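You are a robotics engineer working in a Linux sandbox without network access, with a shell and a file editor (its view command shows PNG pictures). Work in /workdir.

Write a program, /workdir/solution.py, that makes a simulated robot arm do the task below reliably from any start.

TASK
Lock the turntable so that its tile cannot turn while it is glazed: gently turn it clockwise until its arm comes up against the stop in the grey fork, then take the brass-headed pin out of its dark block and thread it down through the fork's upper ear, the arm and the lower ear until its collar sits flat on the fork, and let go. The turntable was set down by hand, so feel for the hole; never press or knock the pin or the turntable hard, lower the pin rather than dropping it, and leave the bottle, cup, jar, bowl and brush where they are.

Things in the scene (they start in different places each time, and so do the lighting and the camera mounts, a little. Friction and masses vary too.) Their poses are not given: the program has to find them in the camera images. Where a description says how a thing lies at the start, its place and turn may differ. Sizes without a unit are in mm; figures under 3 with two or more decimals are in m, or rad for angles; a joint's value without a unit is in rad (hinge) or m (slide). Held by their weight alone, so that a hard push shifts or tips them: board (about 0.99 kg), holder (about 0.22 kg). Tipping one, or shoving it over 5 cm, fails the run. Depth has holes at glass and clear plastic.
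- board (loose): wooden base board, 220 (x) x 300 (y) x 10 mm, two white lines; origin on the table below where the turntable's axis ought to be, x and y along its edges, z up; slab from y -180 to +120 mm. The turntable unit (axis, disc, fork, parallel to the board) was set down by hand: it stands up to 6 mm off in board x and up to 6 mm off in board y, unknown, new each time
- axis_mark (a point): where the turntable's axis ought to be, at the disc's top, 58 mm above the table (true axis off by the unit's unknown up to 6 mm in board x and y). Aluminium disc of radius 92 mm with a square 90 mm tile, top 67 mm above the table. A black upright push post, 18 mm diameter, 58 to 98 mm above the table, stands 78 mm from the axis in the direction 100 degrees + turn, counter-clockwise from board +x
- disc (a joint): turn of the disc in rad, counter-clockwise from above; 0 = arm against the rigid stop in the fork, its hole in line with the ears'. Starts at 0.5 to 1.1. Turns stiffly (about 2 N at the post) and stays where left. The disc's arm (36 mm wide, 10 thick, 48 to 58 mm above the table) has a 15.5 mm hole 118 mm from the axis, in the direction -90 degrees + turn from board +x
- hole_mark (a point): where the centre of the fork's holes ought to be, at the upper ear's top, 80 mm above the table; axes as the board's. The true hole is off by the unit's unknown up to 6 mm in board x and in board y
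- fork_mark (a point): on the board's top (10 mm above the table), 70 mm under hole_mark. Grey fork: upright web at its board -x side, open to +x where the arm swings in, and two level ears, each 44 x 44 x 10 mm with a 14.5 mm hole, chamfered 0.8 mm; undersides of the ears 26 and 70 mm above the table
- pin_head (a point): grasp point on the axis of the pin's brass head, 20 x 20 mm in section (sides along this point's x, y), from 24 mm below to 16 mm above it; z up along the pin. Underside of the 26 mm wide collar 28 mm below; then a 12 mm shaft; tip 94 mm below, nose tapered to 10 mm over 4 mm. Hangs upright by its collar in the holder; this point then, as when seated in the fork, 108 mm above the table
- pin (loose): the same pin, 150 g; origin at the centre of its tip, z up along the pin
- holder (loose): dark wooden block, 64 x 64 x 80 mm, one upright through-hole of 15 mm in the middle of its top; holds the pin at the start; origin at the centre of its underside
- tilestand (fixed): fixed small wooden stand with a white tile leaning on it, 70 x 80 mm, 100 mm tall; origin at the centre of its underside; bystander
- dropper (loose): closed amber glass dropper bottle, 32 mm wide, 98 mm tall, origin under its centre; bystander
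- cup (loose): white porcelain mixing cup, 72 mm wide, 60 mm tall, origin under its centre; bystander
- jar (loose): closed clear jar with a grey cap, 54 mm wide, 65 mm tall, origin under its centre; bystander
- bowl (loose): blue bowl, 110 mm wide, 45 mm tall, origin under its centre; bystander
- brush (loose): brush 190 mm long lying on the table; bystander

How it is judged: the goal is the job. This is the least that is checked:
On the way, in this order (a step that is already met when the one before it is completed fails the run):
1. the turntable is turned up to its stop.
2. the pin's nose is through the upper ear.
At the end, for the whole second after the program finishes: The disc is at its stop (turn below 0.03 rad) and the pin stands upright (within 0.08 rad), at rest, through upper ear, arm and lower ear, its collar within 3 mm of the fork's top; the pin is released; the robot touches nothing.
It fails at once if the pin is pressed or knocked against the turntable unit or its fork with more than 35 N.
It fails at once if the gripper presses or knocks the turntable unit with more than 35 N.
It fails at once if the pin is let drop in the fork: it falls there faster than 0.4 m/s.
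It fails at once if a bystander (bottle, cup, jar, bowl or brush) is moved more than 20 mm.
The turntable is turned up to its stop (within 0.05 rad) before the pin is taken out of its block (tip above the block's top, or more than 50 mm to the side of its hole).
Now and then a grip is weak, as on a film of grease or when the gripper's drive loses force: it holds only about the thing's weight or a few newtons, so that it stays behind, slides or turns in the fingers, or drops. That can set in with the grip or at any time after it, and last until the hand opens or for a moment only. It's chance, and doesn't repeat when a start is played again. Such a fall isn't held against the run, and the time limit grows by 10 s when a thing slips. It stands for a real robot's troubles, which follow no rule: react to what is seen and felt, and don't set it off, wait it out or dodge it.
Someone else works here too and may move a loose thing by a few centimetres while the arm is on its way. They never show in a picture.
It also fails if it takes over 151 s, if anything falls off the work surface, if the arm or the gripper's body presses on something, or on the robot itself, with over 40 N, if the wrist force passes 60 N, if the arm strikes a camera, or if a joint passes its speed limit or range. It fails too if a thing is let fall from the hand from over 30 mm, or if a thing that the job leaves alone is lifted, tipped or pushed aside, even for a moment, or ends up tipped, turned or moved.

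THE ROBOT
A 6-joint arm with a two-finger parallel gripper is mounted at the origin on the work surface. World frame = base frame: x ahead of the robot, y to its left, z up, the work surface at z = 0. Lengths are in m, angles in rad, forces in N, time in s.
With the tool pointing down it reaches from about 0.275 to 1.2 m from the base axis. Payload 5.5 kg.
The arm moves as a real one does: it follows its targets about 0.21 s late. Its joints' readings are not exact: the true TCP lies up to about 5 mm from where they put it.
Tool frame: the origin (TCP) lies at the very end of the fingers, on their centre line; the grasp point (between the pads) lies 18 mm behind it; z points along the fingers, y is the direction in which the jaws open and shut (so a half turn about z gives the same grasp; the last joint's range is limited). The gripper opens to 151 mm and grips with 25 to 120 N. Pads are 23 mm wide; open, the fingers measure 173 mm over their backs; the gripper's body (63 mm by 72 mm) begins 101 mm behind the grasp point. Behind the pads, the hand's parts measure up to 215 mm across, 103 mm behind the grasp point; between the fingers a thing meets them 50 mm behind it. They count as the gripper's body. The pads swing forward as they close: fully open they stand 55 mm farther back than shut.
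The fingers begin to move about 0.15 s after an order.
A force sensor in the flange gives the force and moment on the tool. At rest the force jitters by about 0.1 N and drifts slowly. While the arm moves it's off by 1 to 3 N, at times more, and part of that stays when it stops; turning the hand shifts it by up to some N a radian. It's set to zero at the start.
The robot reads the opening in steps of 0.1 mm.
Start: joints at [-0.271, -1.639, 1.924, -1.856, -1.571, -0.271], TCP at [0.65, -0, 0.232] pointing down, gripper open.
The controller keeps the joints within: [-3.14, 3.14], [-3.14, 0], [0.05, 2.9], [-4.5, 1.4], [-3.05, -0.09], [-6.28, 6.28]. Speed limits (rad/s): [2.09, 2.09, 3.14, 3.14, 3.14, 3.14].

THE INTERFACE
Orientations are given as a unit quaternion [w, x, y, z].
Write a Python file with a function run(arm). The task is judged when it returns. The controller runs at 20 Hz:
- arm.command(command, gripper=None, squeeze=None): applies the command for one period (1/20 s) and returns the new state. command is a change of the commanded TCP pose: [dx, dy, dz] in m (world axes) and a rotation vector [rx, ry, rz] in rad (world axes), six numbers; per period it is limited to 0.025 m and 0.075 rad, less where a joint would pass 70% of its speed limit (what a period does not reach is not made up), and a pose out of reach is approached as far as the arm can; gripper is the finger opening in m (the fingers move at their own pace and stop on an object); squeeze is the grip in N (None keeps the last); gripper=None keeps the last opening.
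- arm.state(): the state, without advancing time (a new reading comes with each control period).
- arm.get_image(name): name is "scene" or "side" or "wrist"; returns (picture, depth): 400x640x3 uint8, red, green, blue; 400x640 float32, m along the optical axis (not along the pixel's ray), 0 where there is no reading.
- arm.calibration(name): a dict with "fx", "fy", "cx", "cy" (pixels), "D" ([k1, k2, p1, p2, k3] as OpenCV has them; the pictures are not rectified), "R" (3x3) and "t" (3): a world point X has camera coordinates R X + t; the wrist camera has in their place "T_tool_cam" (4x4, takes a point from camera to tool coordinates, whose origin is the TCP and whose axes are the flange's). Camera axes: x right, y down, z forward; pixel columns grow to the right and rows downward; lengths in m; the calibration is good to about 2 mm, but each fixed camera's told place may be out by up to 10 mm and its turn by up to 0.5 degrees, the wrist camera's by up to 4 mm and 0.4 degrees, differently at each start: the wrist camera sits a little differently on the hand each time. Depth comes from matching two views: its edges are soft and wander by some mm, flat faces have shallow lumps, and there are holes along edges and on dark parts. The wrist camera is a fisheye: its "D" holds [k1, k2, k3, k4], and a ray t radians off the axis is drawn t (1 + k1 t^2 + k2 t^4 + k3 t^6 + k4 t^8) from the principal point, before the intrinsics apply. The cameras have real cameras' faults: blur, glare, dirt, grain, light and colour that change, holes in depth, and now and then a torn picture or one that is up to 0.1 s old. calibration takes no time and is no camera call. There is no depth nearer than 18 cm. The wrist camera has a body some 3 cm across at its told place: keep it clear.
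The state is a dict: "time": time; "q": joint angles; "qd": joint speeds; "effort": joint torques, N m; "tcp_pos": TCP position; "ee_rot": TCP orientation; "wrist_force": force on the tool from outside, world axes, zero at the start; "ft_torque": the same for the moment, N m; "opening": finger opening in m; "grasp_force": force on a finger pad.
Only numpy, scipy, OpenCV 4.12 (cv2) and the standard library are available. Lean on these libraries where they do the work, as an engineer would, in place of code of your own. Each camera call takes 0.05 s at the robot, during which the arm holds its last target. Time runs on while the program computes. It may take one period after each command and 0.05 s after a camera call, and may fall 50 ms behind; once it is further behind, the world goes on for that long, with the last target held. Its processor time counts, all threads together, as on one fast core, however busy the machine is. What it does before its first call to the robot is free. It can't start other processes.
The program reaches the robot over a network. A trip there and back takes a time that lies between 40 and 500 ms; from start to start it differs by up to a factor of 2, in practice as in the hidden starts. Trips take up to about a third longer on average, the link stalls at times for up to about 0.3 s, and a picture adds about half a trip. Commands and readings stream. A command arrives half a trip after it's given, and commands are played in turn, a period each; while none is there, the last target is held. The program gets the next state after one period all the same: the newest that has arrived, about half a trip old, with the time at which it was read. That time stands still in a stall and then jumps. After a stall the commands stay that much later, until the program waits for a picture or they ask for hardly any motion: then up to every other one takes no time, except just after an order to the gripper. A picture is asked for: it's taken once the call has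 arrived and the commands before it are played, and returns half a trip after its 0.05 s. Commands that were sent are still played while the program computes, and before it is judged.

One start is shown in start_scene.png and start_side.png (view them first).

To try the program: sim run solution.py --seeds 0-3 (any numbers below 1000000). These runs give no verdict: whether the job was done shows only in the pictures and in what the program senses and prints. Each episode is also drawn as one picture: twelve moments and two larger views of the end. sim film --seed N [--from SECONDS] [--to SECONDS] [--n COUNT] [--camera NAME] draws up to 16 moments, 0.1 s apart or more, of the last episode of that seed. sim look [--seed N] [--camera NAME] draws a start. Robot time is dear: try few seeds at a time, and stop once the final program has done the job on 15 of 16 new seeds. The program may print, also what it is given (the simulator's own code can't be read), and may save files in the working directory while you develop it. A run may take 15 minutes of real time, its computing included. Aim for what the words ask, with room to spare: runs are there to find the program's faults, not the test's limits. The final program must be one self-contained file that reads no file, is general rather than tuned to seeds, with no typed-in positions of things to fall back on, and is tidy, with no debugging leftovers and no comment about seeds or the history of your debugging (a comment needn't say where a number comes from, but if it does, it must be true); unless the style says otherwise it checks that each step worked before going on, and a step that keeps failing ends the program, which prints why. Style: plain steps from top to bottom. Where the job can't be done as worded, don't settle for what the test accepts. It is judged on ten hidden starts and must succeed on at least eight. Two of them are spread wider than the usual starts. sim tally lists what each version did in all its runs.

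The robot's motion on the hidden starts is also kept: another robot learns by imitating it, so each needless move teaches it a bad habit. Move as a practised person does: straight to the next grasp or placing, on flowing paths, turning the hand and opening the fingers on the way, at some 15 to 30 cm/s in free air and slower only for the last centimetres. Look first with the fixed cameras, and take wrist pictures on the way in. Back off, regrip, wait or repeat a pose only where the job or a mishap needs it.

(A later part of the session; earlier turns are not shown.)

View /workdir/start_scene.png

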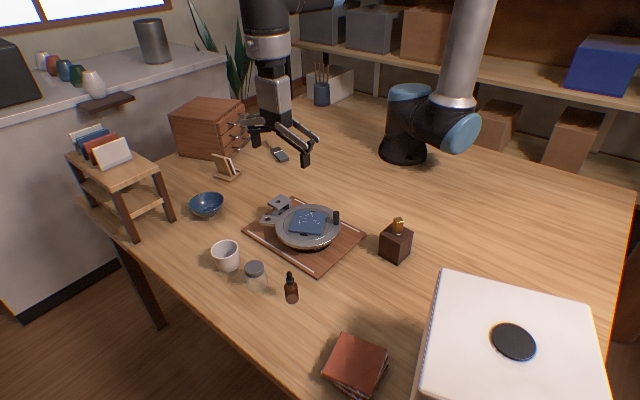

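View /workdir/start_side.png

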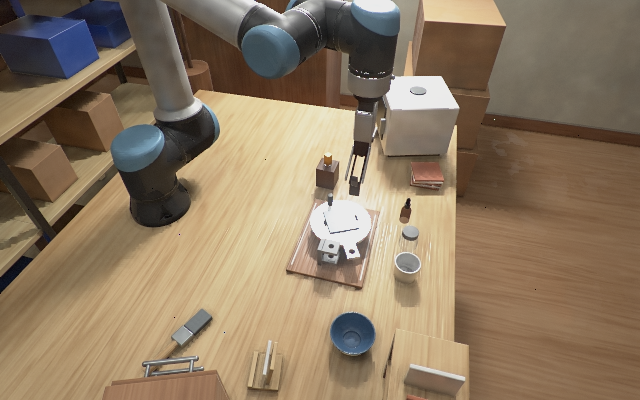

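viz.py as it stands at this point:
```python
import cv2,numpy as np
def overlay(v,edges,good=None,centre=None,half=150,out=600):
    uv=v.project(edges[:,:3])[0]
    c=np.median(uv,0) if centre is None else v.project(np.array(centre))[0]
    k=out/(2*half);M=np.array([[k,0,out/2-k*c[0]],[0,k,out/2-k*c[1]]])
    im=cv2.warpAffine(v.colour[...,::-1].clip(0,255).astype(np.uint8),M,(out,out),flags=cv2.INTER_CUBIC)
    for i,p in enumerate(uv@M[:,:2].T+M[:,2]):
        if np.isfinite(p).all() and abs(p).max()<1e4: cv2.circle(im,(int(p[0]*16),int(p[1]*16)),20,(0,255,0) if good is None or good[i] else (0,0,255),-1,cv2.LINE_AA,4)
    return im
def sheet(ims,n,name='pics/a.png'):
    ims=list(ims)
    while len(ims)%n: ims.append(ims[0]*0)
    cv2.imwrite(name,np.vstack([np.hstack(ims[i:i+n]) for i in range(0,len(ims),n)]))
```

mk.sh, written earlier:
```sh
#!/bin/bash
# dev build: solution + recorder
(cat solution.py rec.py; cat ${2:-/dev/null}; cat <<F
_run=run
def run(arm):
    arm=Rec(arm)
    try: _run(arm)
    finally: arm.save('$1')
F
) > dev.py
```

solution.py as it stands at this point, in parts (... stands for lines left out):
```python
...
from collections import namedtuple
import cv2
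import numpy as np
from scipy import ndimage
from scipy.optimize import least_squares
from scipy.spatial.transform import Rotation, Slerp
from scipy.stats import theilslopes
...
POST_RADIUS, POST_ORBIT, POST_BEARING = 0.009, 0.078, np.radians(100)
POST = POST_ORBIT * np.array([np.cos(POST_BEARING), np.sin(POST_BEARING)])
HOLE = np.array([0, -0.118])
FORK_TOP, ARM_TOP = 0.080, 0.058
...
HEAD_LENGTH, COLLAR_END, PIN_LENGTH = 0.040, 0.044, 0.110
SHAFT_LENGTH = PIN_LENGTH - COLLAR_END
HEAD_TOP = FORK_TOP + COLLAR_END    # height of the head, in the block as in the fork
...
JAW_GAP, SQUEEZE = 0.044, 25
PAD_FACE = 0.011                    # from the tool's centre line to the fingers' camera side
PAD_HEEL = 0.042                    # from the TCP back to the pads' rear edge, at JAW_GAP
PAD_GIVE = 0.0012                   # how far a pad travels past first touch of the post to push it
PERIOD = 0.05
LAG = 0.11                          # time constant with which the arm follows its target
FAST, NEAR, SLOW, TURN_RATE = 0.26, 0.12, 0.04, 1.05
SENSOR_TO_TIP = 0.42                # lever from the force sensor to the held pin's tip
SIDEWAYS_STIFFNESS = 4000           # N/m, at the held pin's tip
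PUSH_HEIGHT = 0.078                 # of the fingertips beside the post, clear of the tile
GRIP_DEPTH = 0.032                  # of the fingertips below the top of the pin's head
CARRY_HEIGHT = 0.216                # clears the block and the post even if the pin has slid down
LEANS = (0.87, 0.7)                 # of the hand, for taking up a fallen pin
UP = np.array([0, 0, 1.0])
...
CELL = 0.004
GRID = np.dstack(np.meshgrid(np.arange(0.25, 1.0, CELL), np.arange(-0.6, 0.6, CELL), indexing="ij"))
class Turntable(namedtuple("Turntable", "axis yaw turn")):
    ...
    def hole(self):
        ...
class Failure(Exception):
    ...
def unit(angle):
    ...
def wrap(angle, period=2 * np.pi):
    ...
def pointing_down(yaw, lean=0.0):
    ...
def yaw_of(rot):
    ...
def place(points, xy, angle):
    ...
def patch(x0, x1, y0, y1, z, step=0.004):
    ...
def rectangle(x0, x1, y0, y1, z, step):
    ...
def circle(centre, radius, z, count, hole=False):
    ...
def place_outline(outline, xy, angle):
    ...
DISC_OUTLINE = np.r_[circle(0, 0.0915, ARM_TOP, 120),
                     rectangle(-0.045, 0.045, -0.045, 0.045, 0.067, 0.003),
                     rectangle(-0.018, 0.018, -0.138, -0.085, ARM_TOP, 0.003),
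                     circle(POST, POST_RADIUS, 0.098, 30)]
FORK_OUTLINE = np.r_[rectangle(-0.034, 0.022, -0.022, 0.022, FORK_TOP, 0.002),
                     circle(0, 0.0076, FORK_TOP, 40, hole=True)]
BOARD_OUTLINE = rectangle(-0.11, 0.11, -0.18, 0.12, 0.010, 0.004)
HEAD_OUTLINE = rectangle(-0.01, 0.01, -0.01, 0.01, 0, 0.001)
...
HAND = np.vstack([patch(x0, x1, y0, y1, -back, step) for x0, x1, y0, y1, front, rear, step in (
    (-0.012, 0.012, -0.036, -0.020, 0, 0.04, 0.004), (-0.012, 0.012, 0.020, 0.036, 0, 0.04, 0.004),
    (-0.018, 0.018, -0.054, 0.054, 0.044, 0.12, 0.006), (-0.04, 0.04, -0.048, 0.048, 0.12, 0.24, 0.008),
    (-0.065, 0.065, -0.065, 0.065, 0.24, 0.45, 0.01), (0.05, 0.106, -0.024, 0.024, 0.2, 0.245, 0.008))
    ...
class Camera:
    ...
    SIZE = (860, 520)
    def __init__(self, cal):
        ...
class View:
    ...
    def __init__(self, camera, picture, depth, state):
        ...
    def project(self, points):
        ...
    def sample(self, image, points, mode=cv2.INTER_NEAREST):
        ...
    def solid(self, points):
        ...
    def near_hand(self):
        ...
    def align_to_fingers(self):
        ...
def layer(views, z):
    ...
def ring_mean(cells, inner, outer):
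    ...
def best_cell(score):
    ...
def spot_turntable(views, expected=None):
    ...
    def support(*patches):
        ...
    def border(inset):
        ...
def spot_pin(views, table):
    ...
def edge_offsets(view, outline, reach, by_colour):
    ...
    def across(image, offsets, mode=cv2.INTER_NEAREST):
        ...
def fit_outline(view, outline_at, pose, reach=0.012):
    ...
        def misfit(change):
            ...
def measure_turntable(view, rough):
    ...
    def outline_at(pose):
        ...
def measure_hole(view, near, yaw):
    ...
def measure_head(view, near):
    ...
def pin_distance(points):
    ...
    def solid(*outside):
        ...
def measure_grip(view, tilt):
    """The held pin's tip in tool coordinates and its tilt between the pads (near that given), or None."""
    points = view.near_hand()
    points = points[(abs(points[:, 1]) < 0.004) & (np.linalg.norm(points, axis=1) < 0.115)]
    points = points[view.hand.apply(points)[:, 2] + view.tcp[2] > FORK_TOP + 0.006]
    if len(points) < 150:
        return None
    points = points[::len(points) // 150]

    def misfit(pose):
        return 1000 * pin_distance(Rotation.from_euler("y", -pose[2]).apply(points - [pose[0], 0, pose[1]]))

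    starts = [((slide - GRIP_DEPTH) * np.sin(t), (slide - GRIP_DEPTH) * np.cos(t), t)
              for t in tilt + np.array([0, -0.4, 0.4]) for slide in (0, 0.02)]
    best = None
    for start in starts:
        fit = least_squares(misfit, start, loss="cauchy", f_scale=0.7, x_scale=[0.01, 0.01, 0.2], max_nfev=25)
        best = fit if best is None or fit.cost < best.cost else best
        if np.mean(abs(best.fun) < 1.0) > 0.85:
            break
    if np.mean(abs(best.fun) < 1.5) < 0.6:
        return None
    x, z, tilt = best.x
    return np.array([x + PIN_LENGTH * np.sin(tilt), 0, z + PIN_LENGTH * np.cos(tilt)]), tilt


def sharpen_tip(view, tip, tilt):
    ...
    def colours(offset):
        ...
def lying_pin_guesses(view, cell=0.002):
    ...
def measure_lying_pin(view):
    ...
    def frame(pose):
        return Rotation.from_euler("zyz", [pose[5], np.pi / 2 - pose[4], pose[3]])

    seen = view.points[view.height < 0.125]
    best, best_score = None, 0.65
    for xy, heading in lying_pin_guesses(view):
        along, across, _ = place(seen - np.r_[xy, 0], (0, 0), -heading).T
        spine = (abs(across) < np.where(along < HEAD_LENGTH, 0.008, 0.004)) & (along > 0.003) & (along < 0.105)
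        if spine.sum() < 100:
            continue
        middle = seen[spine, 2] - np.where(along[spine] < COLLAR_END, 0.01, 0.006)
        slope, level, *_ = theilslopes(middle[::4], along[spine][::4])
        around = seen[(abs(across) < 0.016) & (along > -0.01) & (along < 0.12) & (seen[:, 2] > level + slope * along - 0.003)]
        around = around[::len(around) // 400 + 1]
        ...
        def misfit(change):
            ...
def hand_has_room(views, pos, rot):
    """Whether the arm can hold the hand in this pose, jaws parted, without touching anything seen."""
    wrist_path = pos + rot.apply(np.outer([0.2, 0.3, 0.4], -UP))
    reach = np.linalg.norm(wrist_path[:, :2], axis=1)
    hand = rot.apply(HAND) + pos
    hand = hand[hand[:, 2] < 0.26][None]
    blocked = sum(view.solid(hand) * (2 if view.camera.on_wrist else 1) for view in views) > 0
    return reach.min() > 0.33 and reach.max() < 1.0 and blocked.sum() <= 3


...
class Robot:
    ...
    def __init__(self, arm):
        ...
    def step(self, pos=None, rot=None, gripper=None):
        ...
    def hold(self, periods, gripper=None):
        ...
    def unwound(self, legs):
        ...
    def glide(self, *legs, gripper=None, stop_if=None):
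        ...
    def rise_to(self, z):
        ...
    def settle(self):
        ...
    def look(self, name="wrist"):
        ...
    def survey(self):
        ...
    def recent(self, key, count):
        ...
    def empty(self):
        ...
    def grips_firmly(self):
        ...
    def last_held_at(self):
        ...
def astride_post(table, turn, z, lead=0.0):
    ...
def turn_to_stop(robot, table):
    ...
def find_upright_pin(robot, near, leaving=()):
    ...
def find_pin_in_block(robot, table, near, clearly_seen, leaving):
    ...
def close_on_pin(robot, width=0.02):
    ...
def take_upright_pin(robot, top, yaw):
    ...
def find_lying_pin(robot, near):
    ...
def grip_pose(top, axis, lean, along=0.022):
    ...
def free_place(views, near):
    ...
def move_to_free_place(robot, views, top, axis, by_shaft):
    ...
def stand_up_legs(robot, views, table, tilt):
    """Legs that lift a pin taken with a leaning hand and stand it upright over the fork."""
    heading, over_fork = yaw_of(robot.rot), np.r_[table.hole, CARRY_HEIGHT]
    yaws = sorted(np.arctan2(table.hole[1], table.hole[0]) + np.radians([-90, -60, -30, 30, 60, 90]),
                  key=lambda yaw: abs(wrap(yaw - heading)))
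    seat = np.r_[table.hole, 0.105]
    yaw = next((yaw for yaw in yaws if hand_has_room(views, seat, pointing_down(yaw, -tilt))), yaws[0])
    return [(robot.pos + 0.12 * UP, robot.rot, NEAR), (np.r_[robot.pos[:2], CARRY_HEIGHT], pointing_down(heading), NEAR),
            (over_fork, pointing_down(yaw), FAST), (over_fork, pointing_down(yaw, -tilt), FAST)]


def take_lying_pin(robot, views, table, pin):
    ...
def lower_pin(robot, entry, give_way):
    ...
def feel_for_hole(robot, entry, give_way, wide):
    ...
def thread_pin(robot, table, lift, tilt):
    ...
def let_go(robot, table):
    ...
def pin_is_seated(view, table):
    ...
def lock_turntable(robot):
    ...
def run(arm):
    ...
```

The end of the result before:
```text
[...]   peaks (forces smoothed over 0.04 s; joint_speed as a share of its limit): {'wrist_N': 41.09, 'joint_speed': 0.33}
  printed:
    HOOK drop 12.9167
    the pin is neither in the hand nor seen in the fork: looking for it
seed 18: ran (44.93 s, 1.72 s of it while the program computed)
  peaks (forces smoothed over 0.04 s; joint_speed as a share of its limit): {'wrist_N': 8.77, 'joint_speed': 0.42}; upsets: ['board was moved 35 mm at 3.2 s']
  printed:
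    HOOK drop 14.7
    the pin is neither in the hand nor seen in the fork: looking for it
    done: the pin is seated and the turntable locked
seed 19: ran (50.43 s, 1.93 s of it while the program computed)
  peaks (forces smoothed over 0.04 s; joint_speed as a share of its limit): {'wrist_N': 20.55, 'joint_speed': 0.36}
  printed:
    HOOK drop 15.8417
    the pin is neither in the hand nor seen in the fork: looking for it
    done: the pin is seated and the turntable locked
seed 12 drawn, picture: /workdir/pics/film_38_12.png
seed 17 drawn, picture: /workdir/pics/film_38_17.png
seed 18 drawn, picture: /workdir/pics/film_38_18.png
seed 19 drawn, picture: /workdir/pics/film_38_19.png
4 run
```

```bash
cd /workdir; cat > v9.py <<'E'
from solution import *
import solution
from viz import *
import pickle,glob
np.set_printoptions(precision=4,suppress=True,linewidth=200)
ls=solution.least_squares
def spy(*a,**k):
    r=ls(*a,**k);print('   ',r.x,round(r.cost,1),np.mean(abs(r.fun)<1).round(2));return r
for f in sorted(glob.glob('data/g_*')):
    d=pickle.load(open(f,'rb'));cams={n:Camera(c) for n,c in d['cal'].items()};mk=lambda k:View(cams[d['ims'][k][0]],*d['ims'][k][1:4])
    mk(3).align_to_fingers();mk(4).align_to_fingers();solution.least_squares=spy;print(measure_grip(mk(5),0));solution.least_squares=ls
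for f in sorted(glob.glob('data/h_*')):
    d=pickle.load(open(f,'rb'));s=d['log'][-1][1]
    if s['time']>27: continue
    cams={n:Camera(c) for n,c in d['cal'].items()};mk=lambda k:View(cams[d['ims'][k][0]],*d['ims'][k][1:4])
    mk(3).align_to_fingers();mk(4).align_to_fingers();V=[mk(k) for k in (-4,-3,-2,-1)];v=V[-1];v.align_to_fingers();pin=measure_lying_pin(v);print(pin)
    for c,s in d['log'][-16::2]: print(s['time'],c,s['tcp_pos'],s['wrist_force'],Rotation.from_quat(s['ee_rot'],scalar_first=True).apply(UP))
    ims=[]
    for g in [(l,.022) for l in LEANS]+[(0,a) for a in (.022,.062,.08,.098)]:
        pos,rot=grip_pose(*pin,*g);H=rot.apply(HAND)+pos;S=np.array([w.solid(H[None])[0] for w in V]);print(g,hand_has_room(V,pos,rot),(S>0).sum(1),((S*[[1],[1],[2],[2]]).sum(0)>0).sum())
        if len(ims)<3: m=H[:,2]<.06;ims.append(overlay(v,H[m],S[3][m]<=0,half=150,out=600))
    sheet(ims,3)
E
python3 v9.py; sim film --seed 17 --from 25 --to 26.2 --n 4 --camera side
```

View /workdir/pics/a.png

View /workdir/pics/film_38_17.png

```text
    [ 0.001  -0.0324 -0.021 ] 124.8 0.2
    [ 0.004  -0.0132 -0.2268] 21.5 0.88
(array([-0.0208,  0.    ,  0.094 ]), np.float64(-0.22679919485666397))
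    [ 0.0162 -0.0509 -0.2133] 25.0 0.85
(array([-0.0071,  0.    ,  0.0566]), np.float64(-0.21328670280410145))
(array([0.5768, 0.1498, 0.0095]), array([-0.9524,  0.2965,  0.071 ]))
25.2583 [0.5558 0.1563 0.0362] [0.5561 0.1563 0.1034] [ 0.9112 -5.1034  1.5181] [-0.6148  0.1915 -0.7651]
25.3583 [0.5558 0.1563 0.0291] [0.556  0.1563 0.0922] [-0.8004 -4.8145  1.5144] [-0.615   0.1915 -0.7649]
25.4667 [0.5558 0.1563 0.0254] [0.556  0.1563 0.0795] [ 0.0236 -3.1839  1.2044] [-0.6151  0.1915 -0.7649]
25.5417 [0.5558 0.1563 0.0218] [0.556  0.1563 0.0706] [ 0.2564 -3.5928  0.1857] [-0.6151  0.1915 -0.7649]
25.6667 [0.5558 0.1563 0.0178] [0.556  0.1563 0.0562] [-0.2596 -3.4941  1.6931] [-0.6151  0.1915 -0.7648]
25.75 [0.5558 0.1563 0.0144] [0.5559 0.1563 0.0471] [-0.5565 -3.9392  0.6922] [-0.6152  0.1915 -0.7648]
25.8667 [0.5558 0.1563 0.0129] [0.5558 0.1563 0.0366] [-1.6231 -4.3821  0.1149] [-0.6153  0.1915 -0.7646]
25.9667 [0.5558 0.1563 0.013 ] [0.5558 0.1563 0.0304] [-0.2791 -4.1269  0.4466] [-0.6153  0.1915 -0.7646]
(0.87, 0.022) False [ 15 166  21  15] 19
(0.7, 0.022) True [  5 155   4  10] 3
(0, 0.022) True [188 210  29  62] 60
(0, 0.062) True [268 401  50   0] 236
(0, 0.08) True [288 448  52   0] 264
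(0, 0.098) True [296 483  46   0] 264
picture: /workdir/pics/part_0_17.png
```

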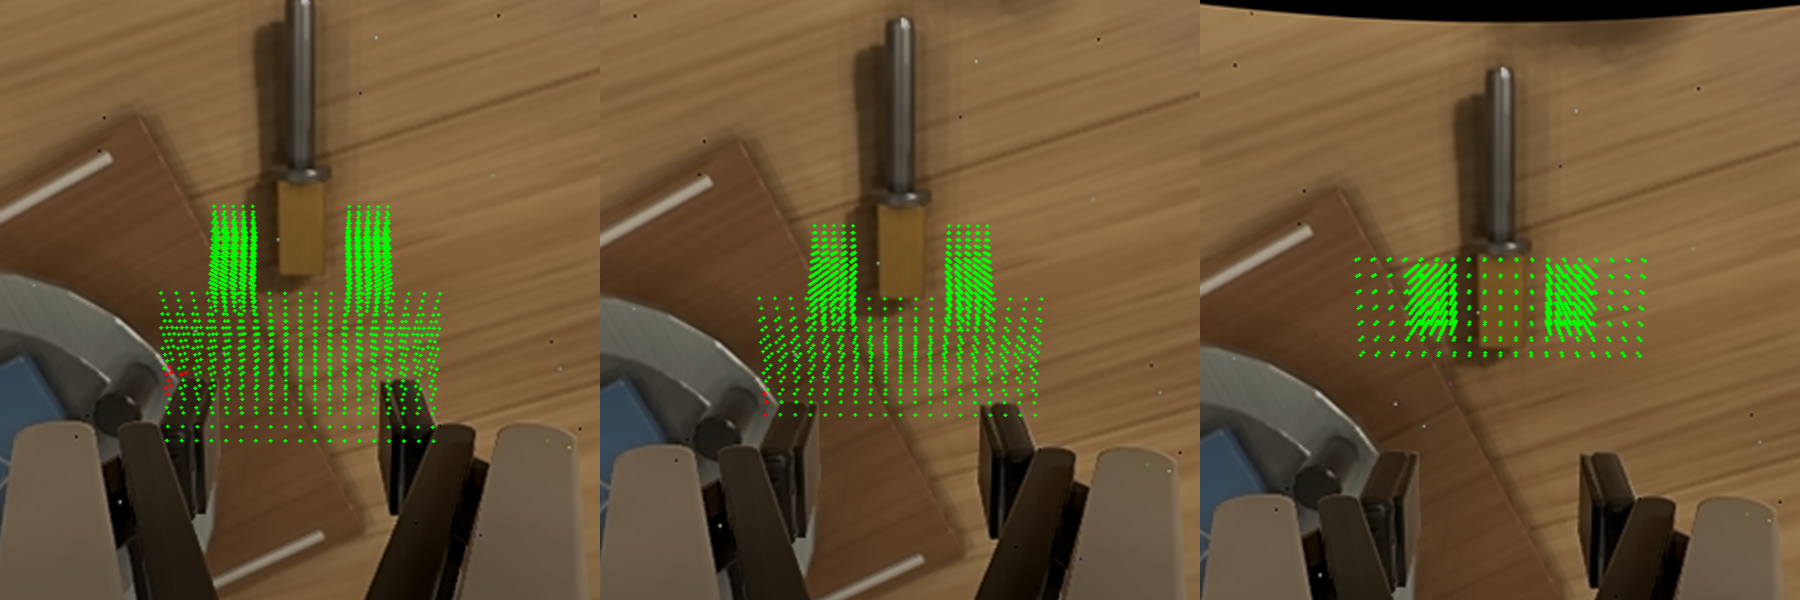

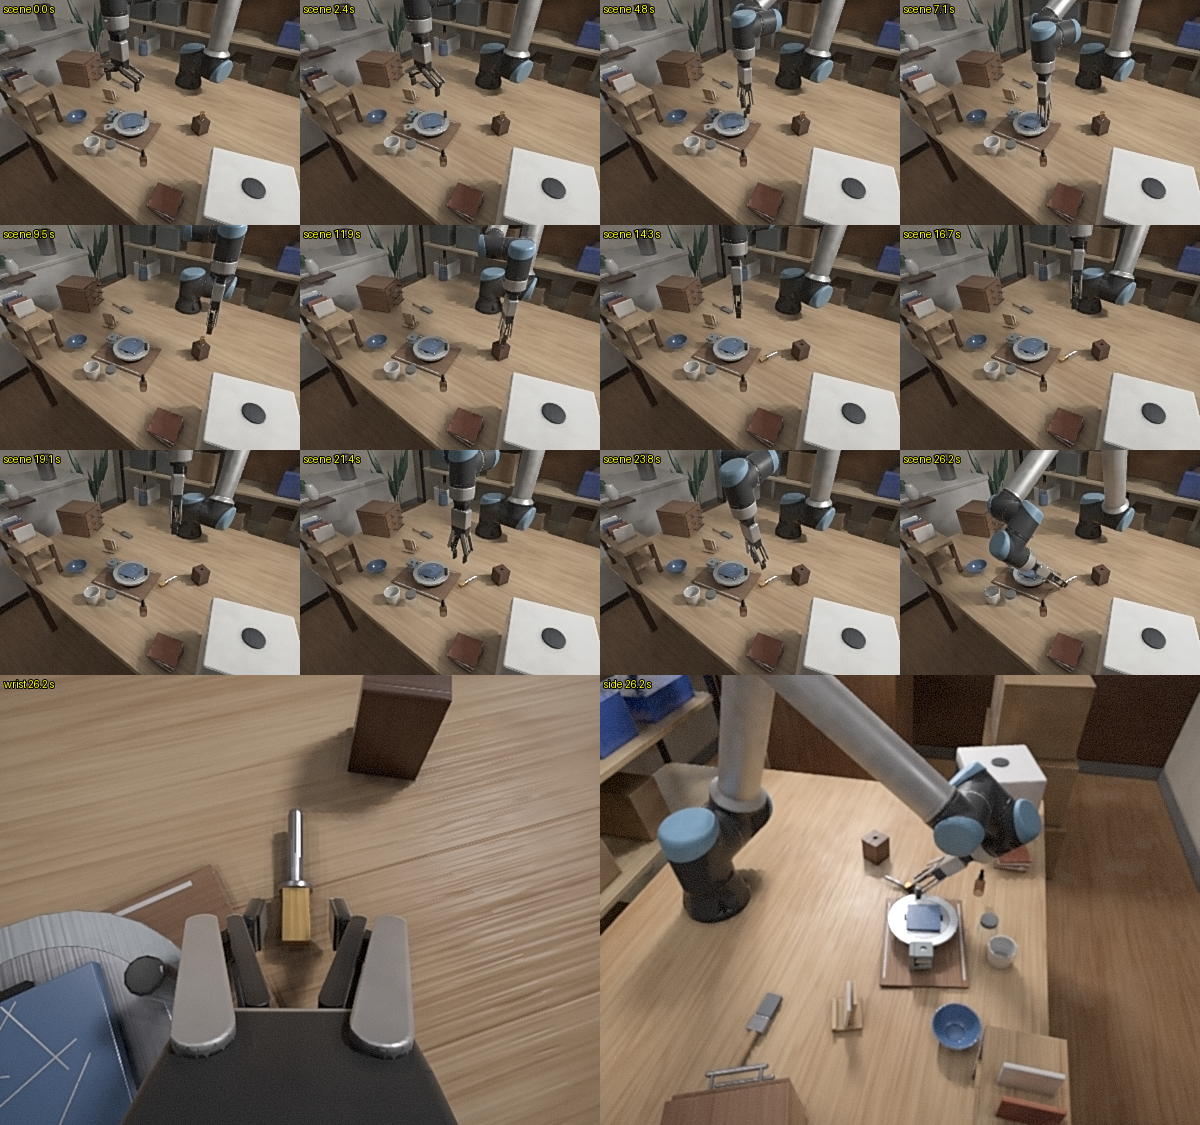

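```bash
cd /workdir; python3 - <<'E'
s=open('solution.py').read()
def rep(a,b):
    global s
    assert s.count(a)==1,a
    s=s.replace(a,b)
rep('''    hand = rot.apply(HAND) + pos
''','''    # A leaning hand is less sure of its place, so all behind its fingers gets a wider berth.
    berth = 1.1 + 0.45 * np.linalg.norm(rot.apply(UP)[:2])
    hand = rot.apply(np.where(HAND[:, 2:] < -0.04, HAND * [berth, berth, 1], HAND)) + pos
''')
rep('''        fit = least_squares(misfit, start, loss="cauchy", f_scale=0.7, x_scale=[0.01, 0.01, 0.2], max_nfev=25)
''','''        fit = least_squares(misfit, start, bounds=([-0.05, -HEAD_LENGTH - 0.003, -2], [0.05, 0.01, 2]),
                            loss="cauchy", f_scale=0.7, x_scale=[0.01, 0.01, 0.2], max_nfev=25)
''')
rep('''        around = seen[(abs(across) < 0.016) & (along > -0.01) & (along < 0.12) & (seen[:, 2] > level + slope * along - 0.003)]
''','''        raised = seen[:, 2] > level + slope * along - 0.003
        around = seen[raised & (abs(across) < 0.016) & (along > -0.01) & (along < 0.12)]
''')
rep('''    return [(robot.pos + 0.12 * UP, robot.rot, NEAR), (np.r_''','''    return [(robot.pos + 0.12 * UP, robot.rot, NEAR),
            (np.r_''')
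open('solution.py','w').write(s)
E
python3 v9.py | grep -v "^2"; ./mk.sh i h_drop.py; sim run dev.py --seeds 17,20,21,22
```

```text
    [ 0.001  -0.0324 -0.021 ] 124.8 0.2
    [ 0.004  -0.0132 -0.2268] 21.5 0.88
(array([-0.0208,  0.    ,  0.094 ]), np.float64(-0.22679924444772184))
    [ 0.0003 -0.0329 -0.0136] 122.9 0.17
    [ 0.0038 -0.0127 -0.2213] 21.2 0.86
(array([-0.0203,  0.    ,  0.0946]), np.float64(-0.22133233014938591))
(array([0.5768, 0.1498, 0.0095]), array([-0.9524,  0.2965,  0.071 ]))
(0.87, 0.022) False [ 15 166  21  15] 19
(0.7, 0.022) False [  5 155   4  10] 3
(0, 0.022) True [188 210  29  62] 60
(0, 0.062) True [268 401  50   0] 236
(0, 0.08) False [288 448  52   0] 264
(0, 0.098) True [296 483  46   0] 264
seed 17: ran (54.66 s, 2.25 s of it while the program computed)
  peaks (forces smoothed over 0.04 s; joint_speed as a share of its limit): {'wrist_N': 10.47, 'joint_speed': 0.33}
  printed:
    HOOK drop 12.4417
    the pin is neither in the hand nor seen in the fork: looking for it
    done: the pin is seated and the turntable locked
seed 20: ran (55.25 s, 2.27 s of it while the program computed)
  peaks (forces smoothed over 0.04 s; joint_speed as a share of its limit): {'wrist_N': 13.73, 'joint_speed': 0.38}; upsets: ['board was moved 26 mm at 3.2 s']
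  printed:
    HOOK drop 15.4
    the pin is neither in the hand nor seen in the fork: looking for it
    done: the pin is seated and the turntable locked
seed 21: ran (47.26 s, 2.32 s of it while the program computed)
  peaks (forces smoothed over 0.04 s; joint_speed as a share of its limit): {'wrist_N': 8.61, 'joint_speed': 0.46}
  printed:
    HOOK drop 14.4417
    the pin is neither in the hand nor seen in the fork: looking for it
    done: the pin is seated and the turntable locked
seed 22: ran (60.13 s, 2.33 s of it while the program computed)
  peaks (forces smoothed over 0.04 s; joint_speed as a share of its limit): {'wrist_N': 9.06, 'joint_speed': 0.42}
  printed:
    HOOK drop 15.275
    the pin is neither in the hand nor seen in the fork: looking for it
    done: the pin is seated and the turntable locked
seed 17 drawn, picture: /workdir/pics/film_42_17.png
seed 20 drawn, picture: /workdir/pics/film_42_20.png
seed 21 drawn, picture: /workdir/pics/film_42_21.png
seed 22 drawn, picture: /workdir/pics/film_42_22.png
4 run
```

```bash
cd /workdir; sim run solution.py --seeds 100-107
```

```text
seed 100: ran (31.41 s, 0.67 s of it while the program computed)
  peaks (forces smoothed over 0.04 s; joint_speed as a share of its limit): {'wrist_N': 8.39, 'joint_speed': 0.34}
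  printed:
    done: the pin is seated and the turntable locked
seed 101: ran (27.4 s, 0.62 s of it while the program computed)
  peaks (forces smoothed over 0.04 s; joint_speed as a share of its limit): {'wrist_N': 10.29, 'joint_speed': 0.31}
  printed:
    done: the pin is seated and the turntable locked
seed 102: ran (25.07 s, 0.65 s of it while the program computed)
  peaks (forces smoothed over 0.04 s; joint_speed as a share of its limit): {'wrist_N': 12.72, 'joint_speed': 0.33}; upsets: ['board was moved 26 mm at 2.4 s']
  printed:
    done: the pin is seated and the turntable locked
seed 103: ran (26.73 s, 0.64 s of it while the program computed)
  peaks (forces smoothed over 0.04 s; joint_speed as a share of its limit): {'wrist_N': 8.71, 'joint_speed': 0.31}; upsets: ['board was moved 18 mm at 2.6 s']
  printed:
    done: the pin is seated and the turntable locked
seed 104: ran (26.77 s, 0.6 s of it while the program computed)
  peaks (forces smoothed over 0.04 s; joint_speed as a share of its limit): {'wrist_N': 8.75, 'joint_speed': 0.3}
  printed:
    done: the pin is seated and the turntable locked
seed 105: ran (24.85 s, 0.57 s of it while the program computed)
  peaks (forces smoothed over 0.04 s; joint_speed as a share of its limit): {'wrist_N': 10.32, 'joint_speed': 0.31}; upsets: ['board was moved 29 mm at 2.4 s']
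  printed:
    done: the pin is seated and the turntable locked
seed 106: ran (27.32 s, 0.61 s of it while the program computed)
  peaks (forces smoothed over 0.04 s; joint_speed as a share of its limit): {'wrist_N': 7.81, 'joint_speed': 0.33}
  printed:
    done: the pin is seated and the turntable locked
seed 107: ran (25.16 s, 0.57 s of it while the program computed)
  peaks (forces smoothed over 0.04 s; joint_speed as a share of its limit): {'wrist_N': 9.88, 'joint_speed': 0.3}
  printed:
    done: the pin is seated and the turntable locked
seed 100 drawn, picture: /workdir/pics/film_50_100.png
seed 101 drawn, picture: /workdir/pics/film_50_101.png
seed 102 drawn, picture: /workdir/pics/film_50_102.png
seed 103 drawn, picture: /workdir/pics/film_50_103.png
seed 104 drawn, picture: /workdir/pics/film_50_104.png
seed 105 drawn, picture: /workdir/pics/film_50_105.png
seed 106 drawn, picture: /workdir/pics/film_50_106.png
seed 107 drawn, picture: /workdir/pics/film_50_107.png
8 run
```

```bash
cd /workdir; sim run solution.py --seeds 108-115 | grep -v drawn; cat > ends.py <<'E'
import cv2,glob,numpy as np
from viz import sheet
ims=[]
for s in range(100,116):
    im=cv2.imread(sorted(glob.glob('pics/film_*_%d.png'%s))[-1]);w=im[780:1020,180:420];sd=im[790:1030,760:1000]
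    t=np.hstack([w,sd]);cv2.putText(t,str(s),(4,18),0,.6,(0,255,255),2);ims.append(t)
sheet(ims,4)
E
python3 ends.py
```

View /workdir/pics/a.png

View /workdir/pics/film_50_100.png

```text
seed 108: ran (26.73 s, 0.62 s of it while the program computed)
  peaks (forces smoothed over 0.04 s; joint_speed as a share of its limit): {'wrist_N': 8.45, 'joint_speed': 0.43}; upsets: ['board was moved 27 mm at 2.9 s']
  printed:
    done: the pin is seated and the turntable locked
seed 109: ran (25.38 s, 0.63 s of it while the program computed)
  peaks (forces smoothed over 0.04 s; joint_speed as a share of its limit): {'wrist_N': 15.58, 'joint_speed': 0.38}
  printed:
    done: the pin is seated and the turntable locked
seed 110: ran (26.32 s, 0.65 s of it while the program computed)
  peaks (forces smoothed over 0.04 s; joint_speed as a share of its limit): {'wrist_N': 10.84, 'joint_speed': 0.32}
  printed:
    done: the pin is seated and the turntable locked
seed 111: ran (27.08 s, 0.61 s of it while the program computed)
  peaks (forces smoothed over 0.04 s; joint_speed as a share of its limit): {'wrist_N': 10.18, 'joint_speed': 0.33}
  printed:
    done: the pin is seated and the turntable locked
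seed 112: ran (26.6 s, 0.56 s of it while the program computed)
  peaks (forces smoothed over 0.04 s; joint_speed as a share of its limit): {'wrist_N': 11.32, 'joint_speed': 0.3}
  printed:
    done: the pin is seated and the turntable locked
seed 113: ran (26.61 s, 0.57 s of it while the program computed)
  peaks (forces smoothed over 0.04 s; joint_speed as a share of its limit): {'wrist_N': 18.18, 'joint_speed': 0.32}
  printed:
    done: the pin is seated and the turntable locked
seed 114: ran (25.07 s, 0.63 s of it while the program computed)
  peaks (forces smoothed over 0.04 s; joint_speed as a share of its limit): {'wrist_N': 13.0, 'joint_speed': 0.33}
  printed:
    done: the pin is seated and the turntable locked
seed 115: ran (36.12 s, 0.69 s of it while the program computed)
  peaks (forces smoothed over 0.04 s; joint_speed as a share of its limit): {'wrist_N': 8.81, 'joint_speed': 0.31}
  printed:
    the pin is neither in the hand nor seen in the fork: looking for it
    done: the pin is seated and the turntable locked
8 run
```

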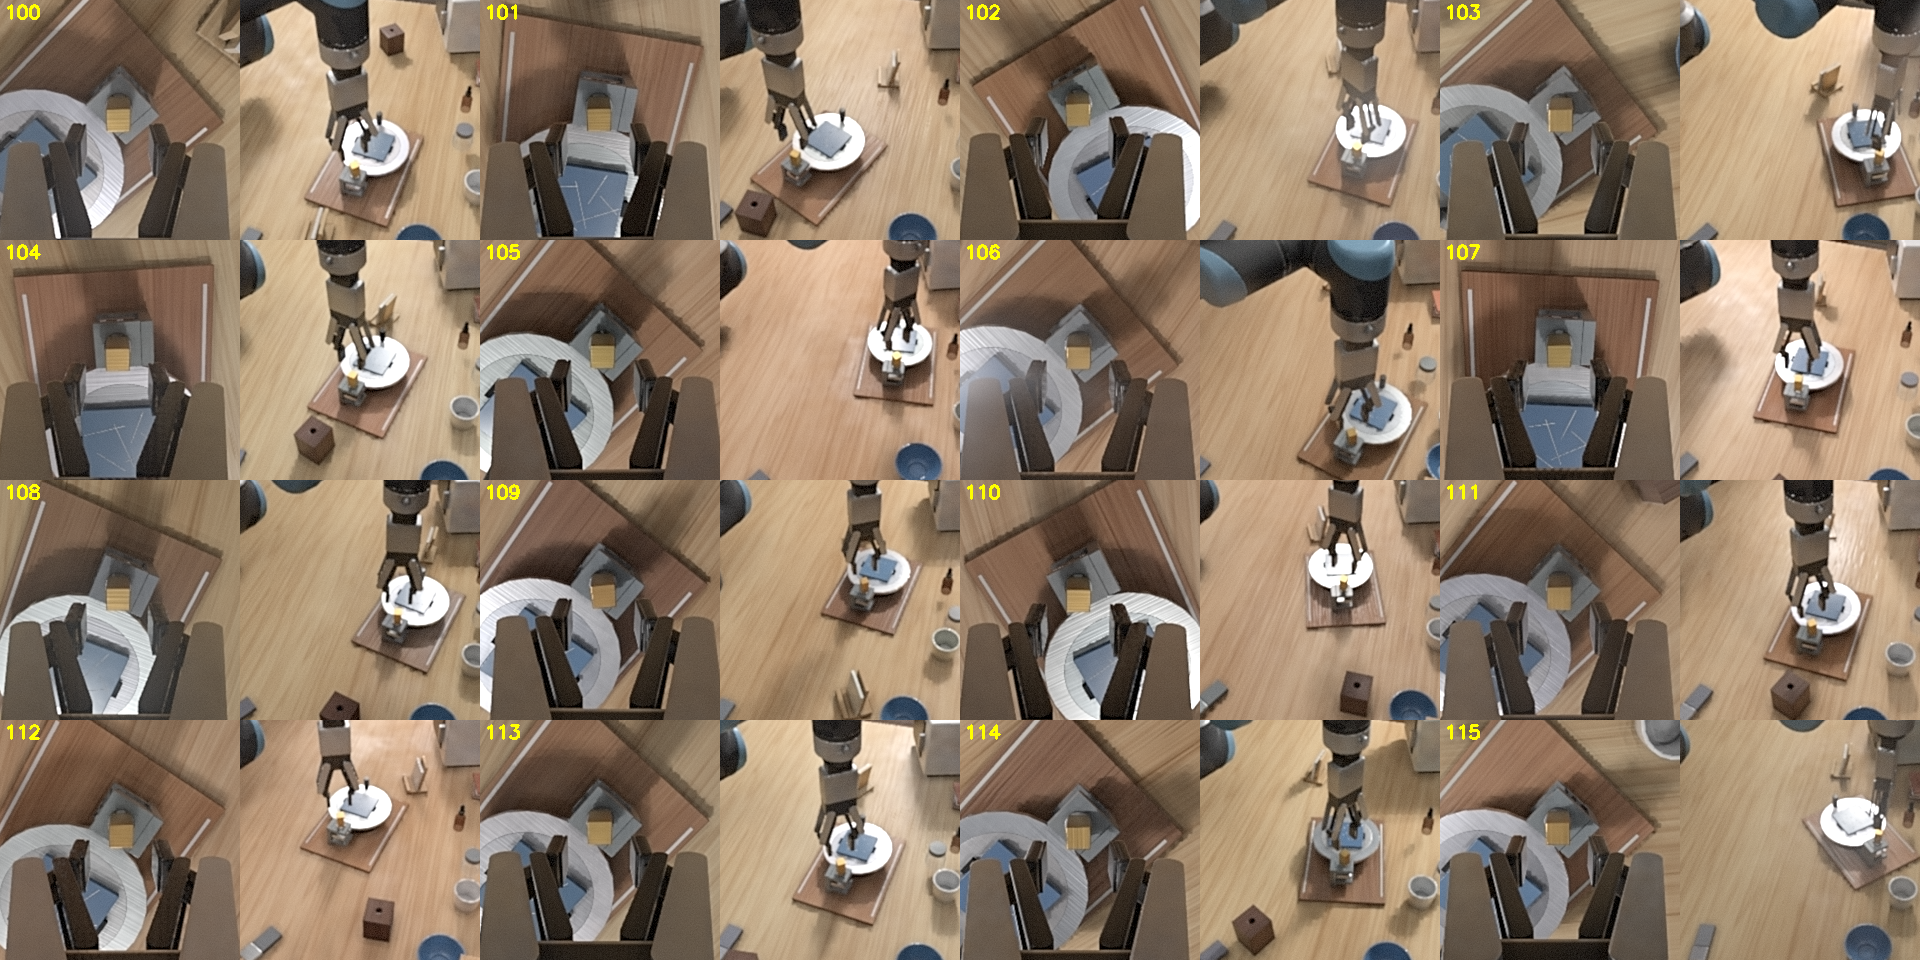

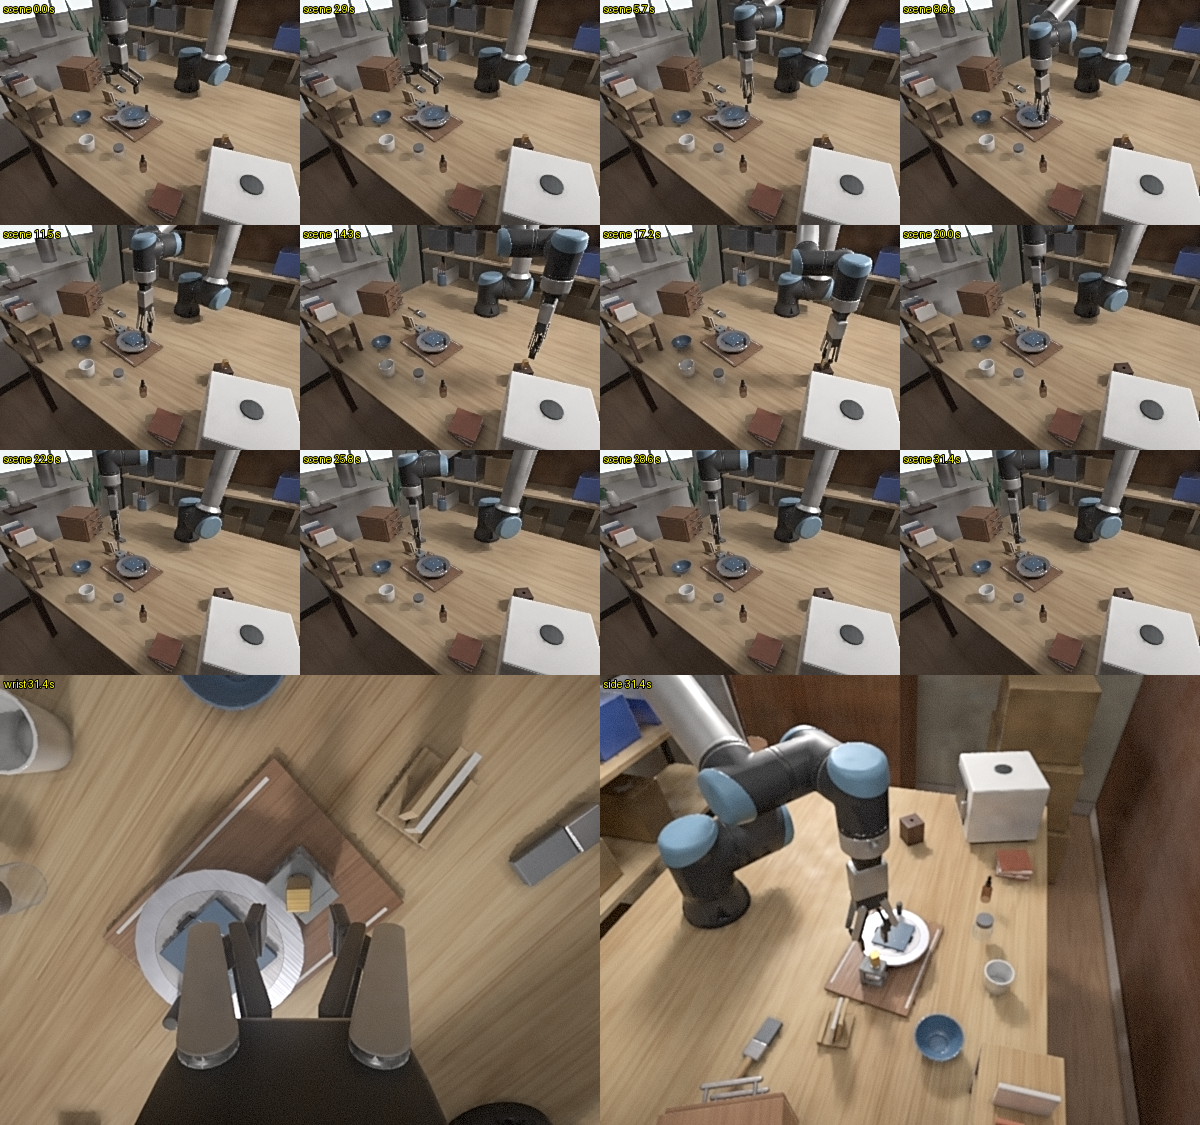

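```bash
cd /workdir; sim film --seed 115 --from 11 --to 26 --n 16 --camera wrist; sim tally | tail -8; python3 - <<'E'
import re,ast
s=open('solution.py').read()
names=[n.name for n in ast.walk(ast.parse(s)) if isinstance(n,(ast.FunctionDef,ast.ClassDef))]+re.findall(r'\b[A-Z_]{3,}\b',s)
print('unused:',{n for n in names if len(re.findall(r'\b%s\b'%n,s))<2},len(s.splitlines()))
E
grep -n -i "seed\|open(" solution.py; sed -n 1,50p solution.py
```

View /workdir/pics/part_0_115.png

```text
picture: /workdir/pics/part_1_115.png
version 8, dev.py: 1 runs, on seeds 12; peak wrist force 8 N, highest fall 110 mm, largest shift of a thing to be left alone 0 mm
version 9, dev.py: 1 runs, on seeds 13; peak wrist force 63 N, highest fall 32 mm, largest shift of a thing to be left alone 0 mm
version 10, dev.py: 1 runs, on seeds 14; peak wrist force 9 N, highest fall 0 mm, largest shift of a thing to be left alone 0 mm
version 11, dev.py: 1 runs, on seeds 5; peak wrist force 60 N, highest fall 0 mm, largest shift of a thing to be left alone 0 mm
version 12, dev.py: 2 runs, on seeds 15-16; peak wrist force 12 N, highest fall 0 mm, largest shift of a thing to be left alone 0 mm
version 13, dev.py: 4 runs, on seeds 12,17-19; peak wrist force 41 N, highest fall 102 mm, largest shift of a thing to be left alone 0 mm
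version 14, dev.py: 4 runs, on seeds 17,20-22; peak wrist force 14 N, highest fall 108 mm, largest shift of a thing to be left alone 0 mm
version 15, solution.py as it stands: 16 runs, on seeds 100-115; peak wrist force 18 N, highest fall 0 mm, largest shift of a thing to be left alone 0 mm
unused: {'MORPH_CLOSE', 'CC_STAT_AREA', 'TCP', 'MORPH_OPEN', 'MORPH_ELLIPSE', 'INTER_CUBIC'} 972
"""Lock the turntable: turn it to its stop, then thread the pin down through the fork.

The fixed cameras give rough places, the wrist camera refines each on the way in, and the stop,
the hole and the seat are confirmed by touch. Lengths are in m, angles in rad, forces in N.
"""
from collections import namedtuple

import cv2
import numpy as np
from scipy import ndimage
from scipy.optimize import least_squares
from scipy.spatial.transform import Rotation, Slerp
from scipy.stats import theilslopes

# Turntable: heights above the table, and places in the board's frame with the disc at its stop.
POST_RADIUS, POST_ORBIT, POST_BEARING = 0.009, 0.078, np.radians(100)
POST = POST_ORBIT * np.array([np.cos(POST_BEARING), np.sin(POST_BEARING)])
HOLE = np.array([0, -0.118])
FORK_TOP, ARM_TOP = 0.080, 0.058

# Pin: distances from the top of its head.
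HEAD_LENGTH, COLLAR_END, PIN_LENGTH = 0.040, 0.044, 0.110
SHAFT_LENGTH = PIN_LENGTH - COLLAR_END
HEAD_TOP = FORK_TOP + COLLAR_END    # height of the head, in the block as in the fork

# Hand.
JAW_GAP, SQUEEZE = 0.044, 25
PAD_FACE = 0.011                    # from the tool's centre line to the fingers' camera side
PAD_HEEL = 0.042                    # from the TCP back to the pads' rear edge, at JAW_GAP
PAD_GIVE = 0.0012                   # how far a pad travels past first touch of the post to push it
PERIOD = 0.05
LAG = 0.11                          # time constant with which the arm follows its target
FAST, NEAR, SLOW, TURN_RATE = 0.26, 0.12, 0.04, 1.05
SENSOR_TO_TIP = 0.42                # lever from the force sensor to the held pin's tip
SIDEWAYS_STIFFNESS = 4000           # N/m, at the held pin's tip
PUSH_HEIGHT = 0.078                 # of the fingertips beside the post, clear of the tile
GRIP_DEPTH = 0.032                  # of the fingertips below the top of the pin's head
CARRY_HEIGHT = 0.216                # clears the block and the post even if the pin has slid down
LEANS = (0.87, 0.7)                 # of the hand, for taking up a fallen pin
UP = np.array([0, 0, 1.0])

# Cells in which the work surface is searched.
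CELL = 0.004
GRID = np.dstack(np.meshgrid(np.arange(0.25, 1.0, CELL), np.arange(-0.6, 0.6, CELL), indexing="ij"))


class Turntable(namedtuple("Turntable", "axis yaw turn")):
    """Place of the axis, yaw of the board and turn of the disc."""

    @property
```

```text
The path /workdir/pics/part_0_115.png does not exist. Please provide a valid path.
```

View /workdir/pics/part_1_115.png

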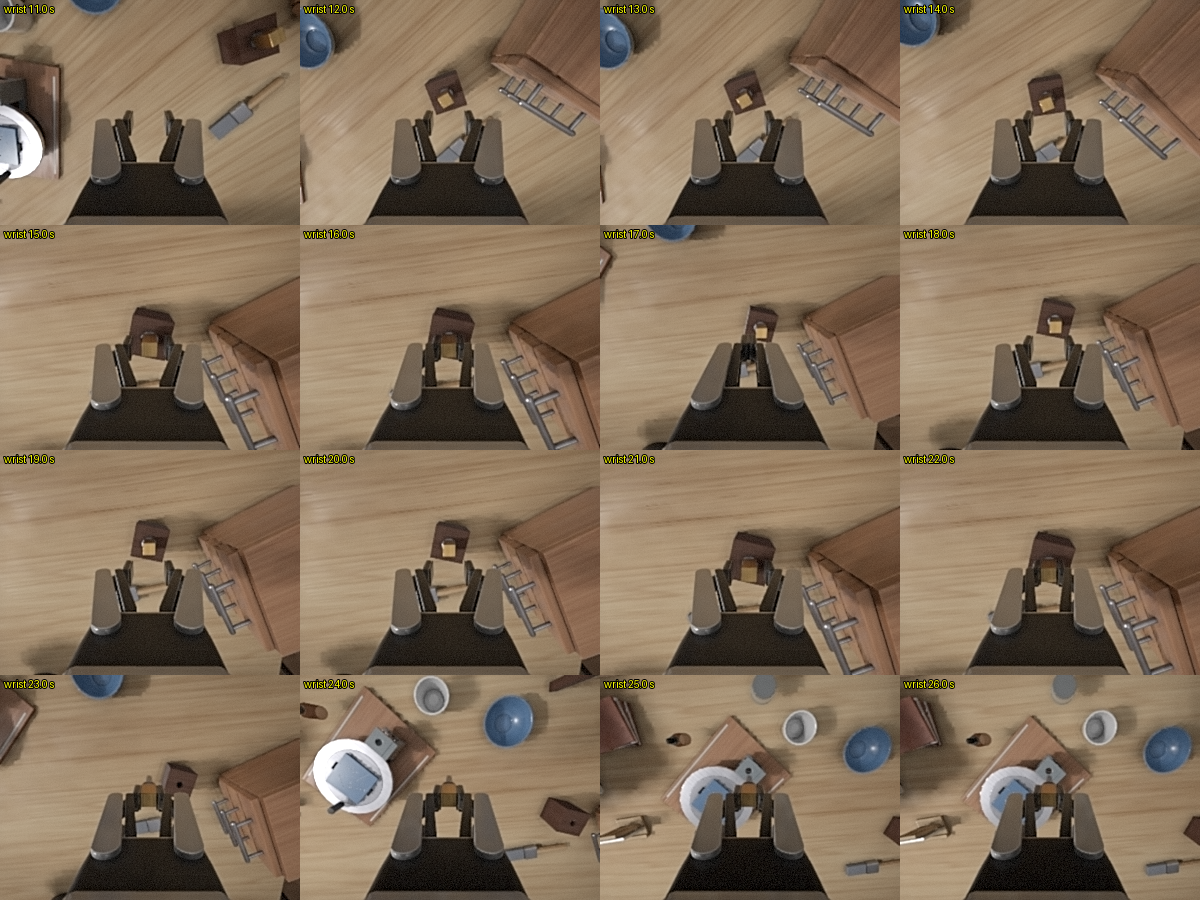

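```bash
cd /workdir; rm -rf data old __pycache__ mk.sh; find . -maxdepth 1 -name '*.py' ! -name solution.py -delete; ls; sim tally | tail -1
```

```text
pics
solution.py
start_scene.png
start_side.png
version 15, solution.py as it stands: 16 runs, on seeds 100-115; peak wrist force 18 N, highest fall 0 mm, largest shift of a thing to be left alone 0 mm
```

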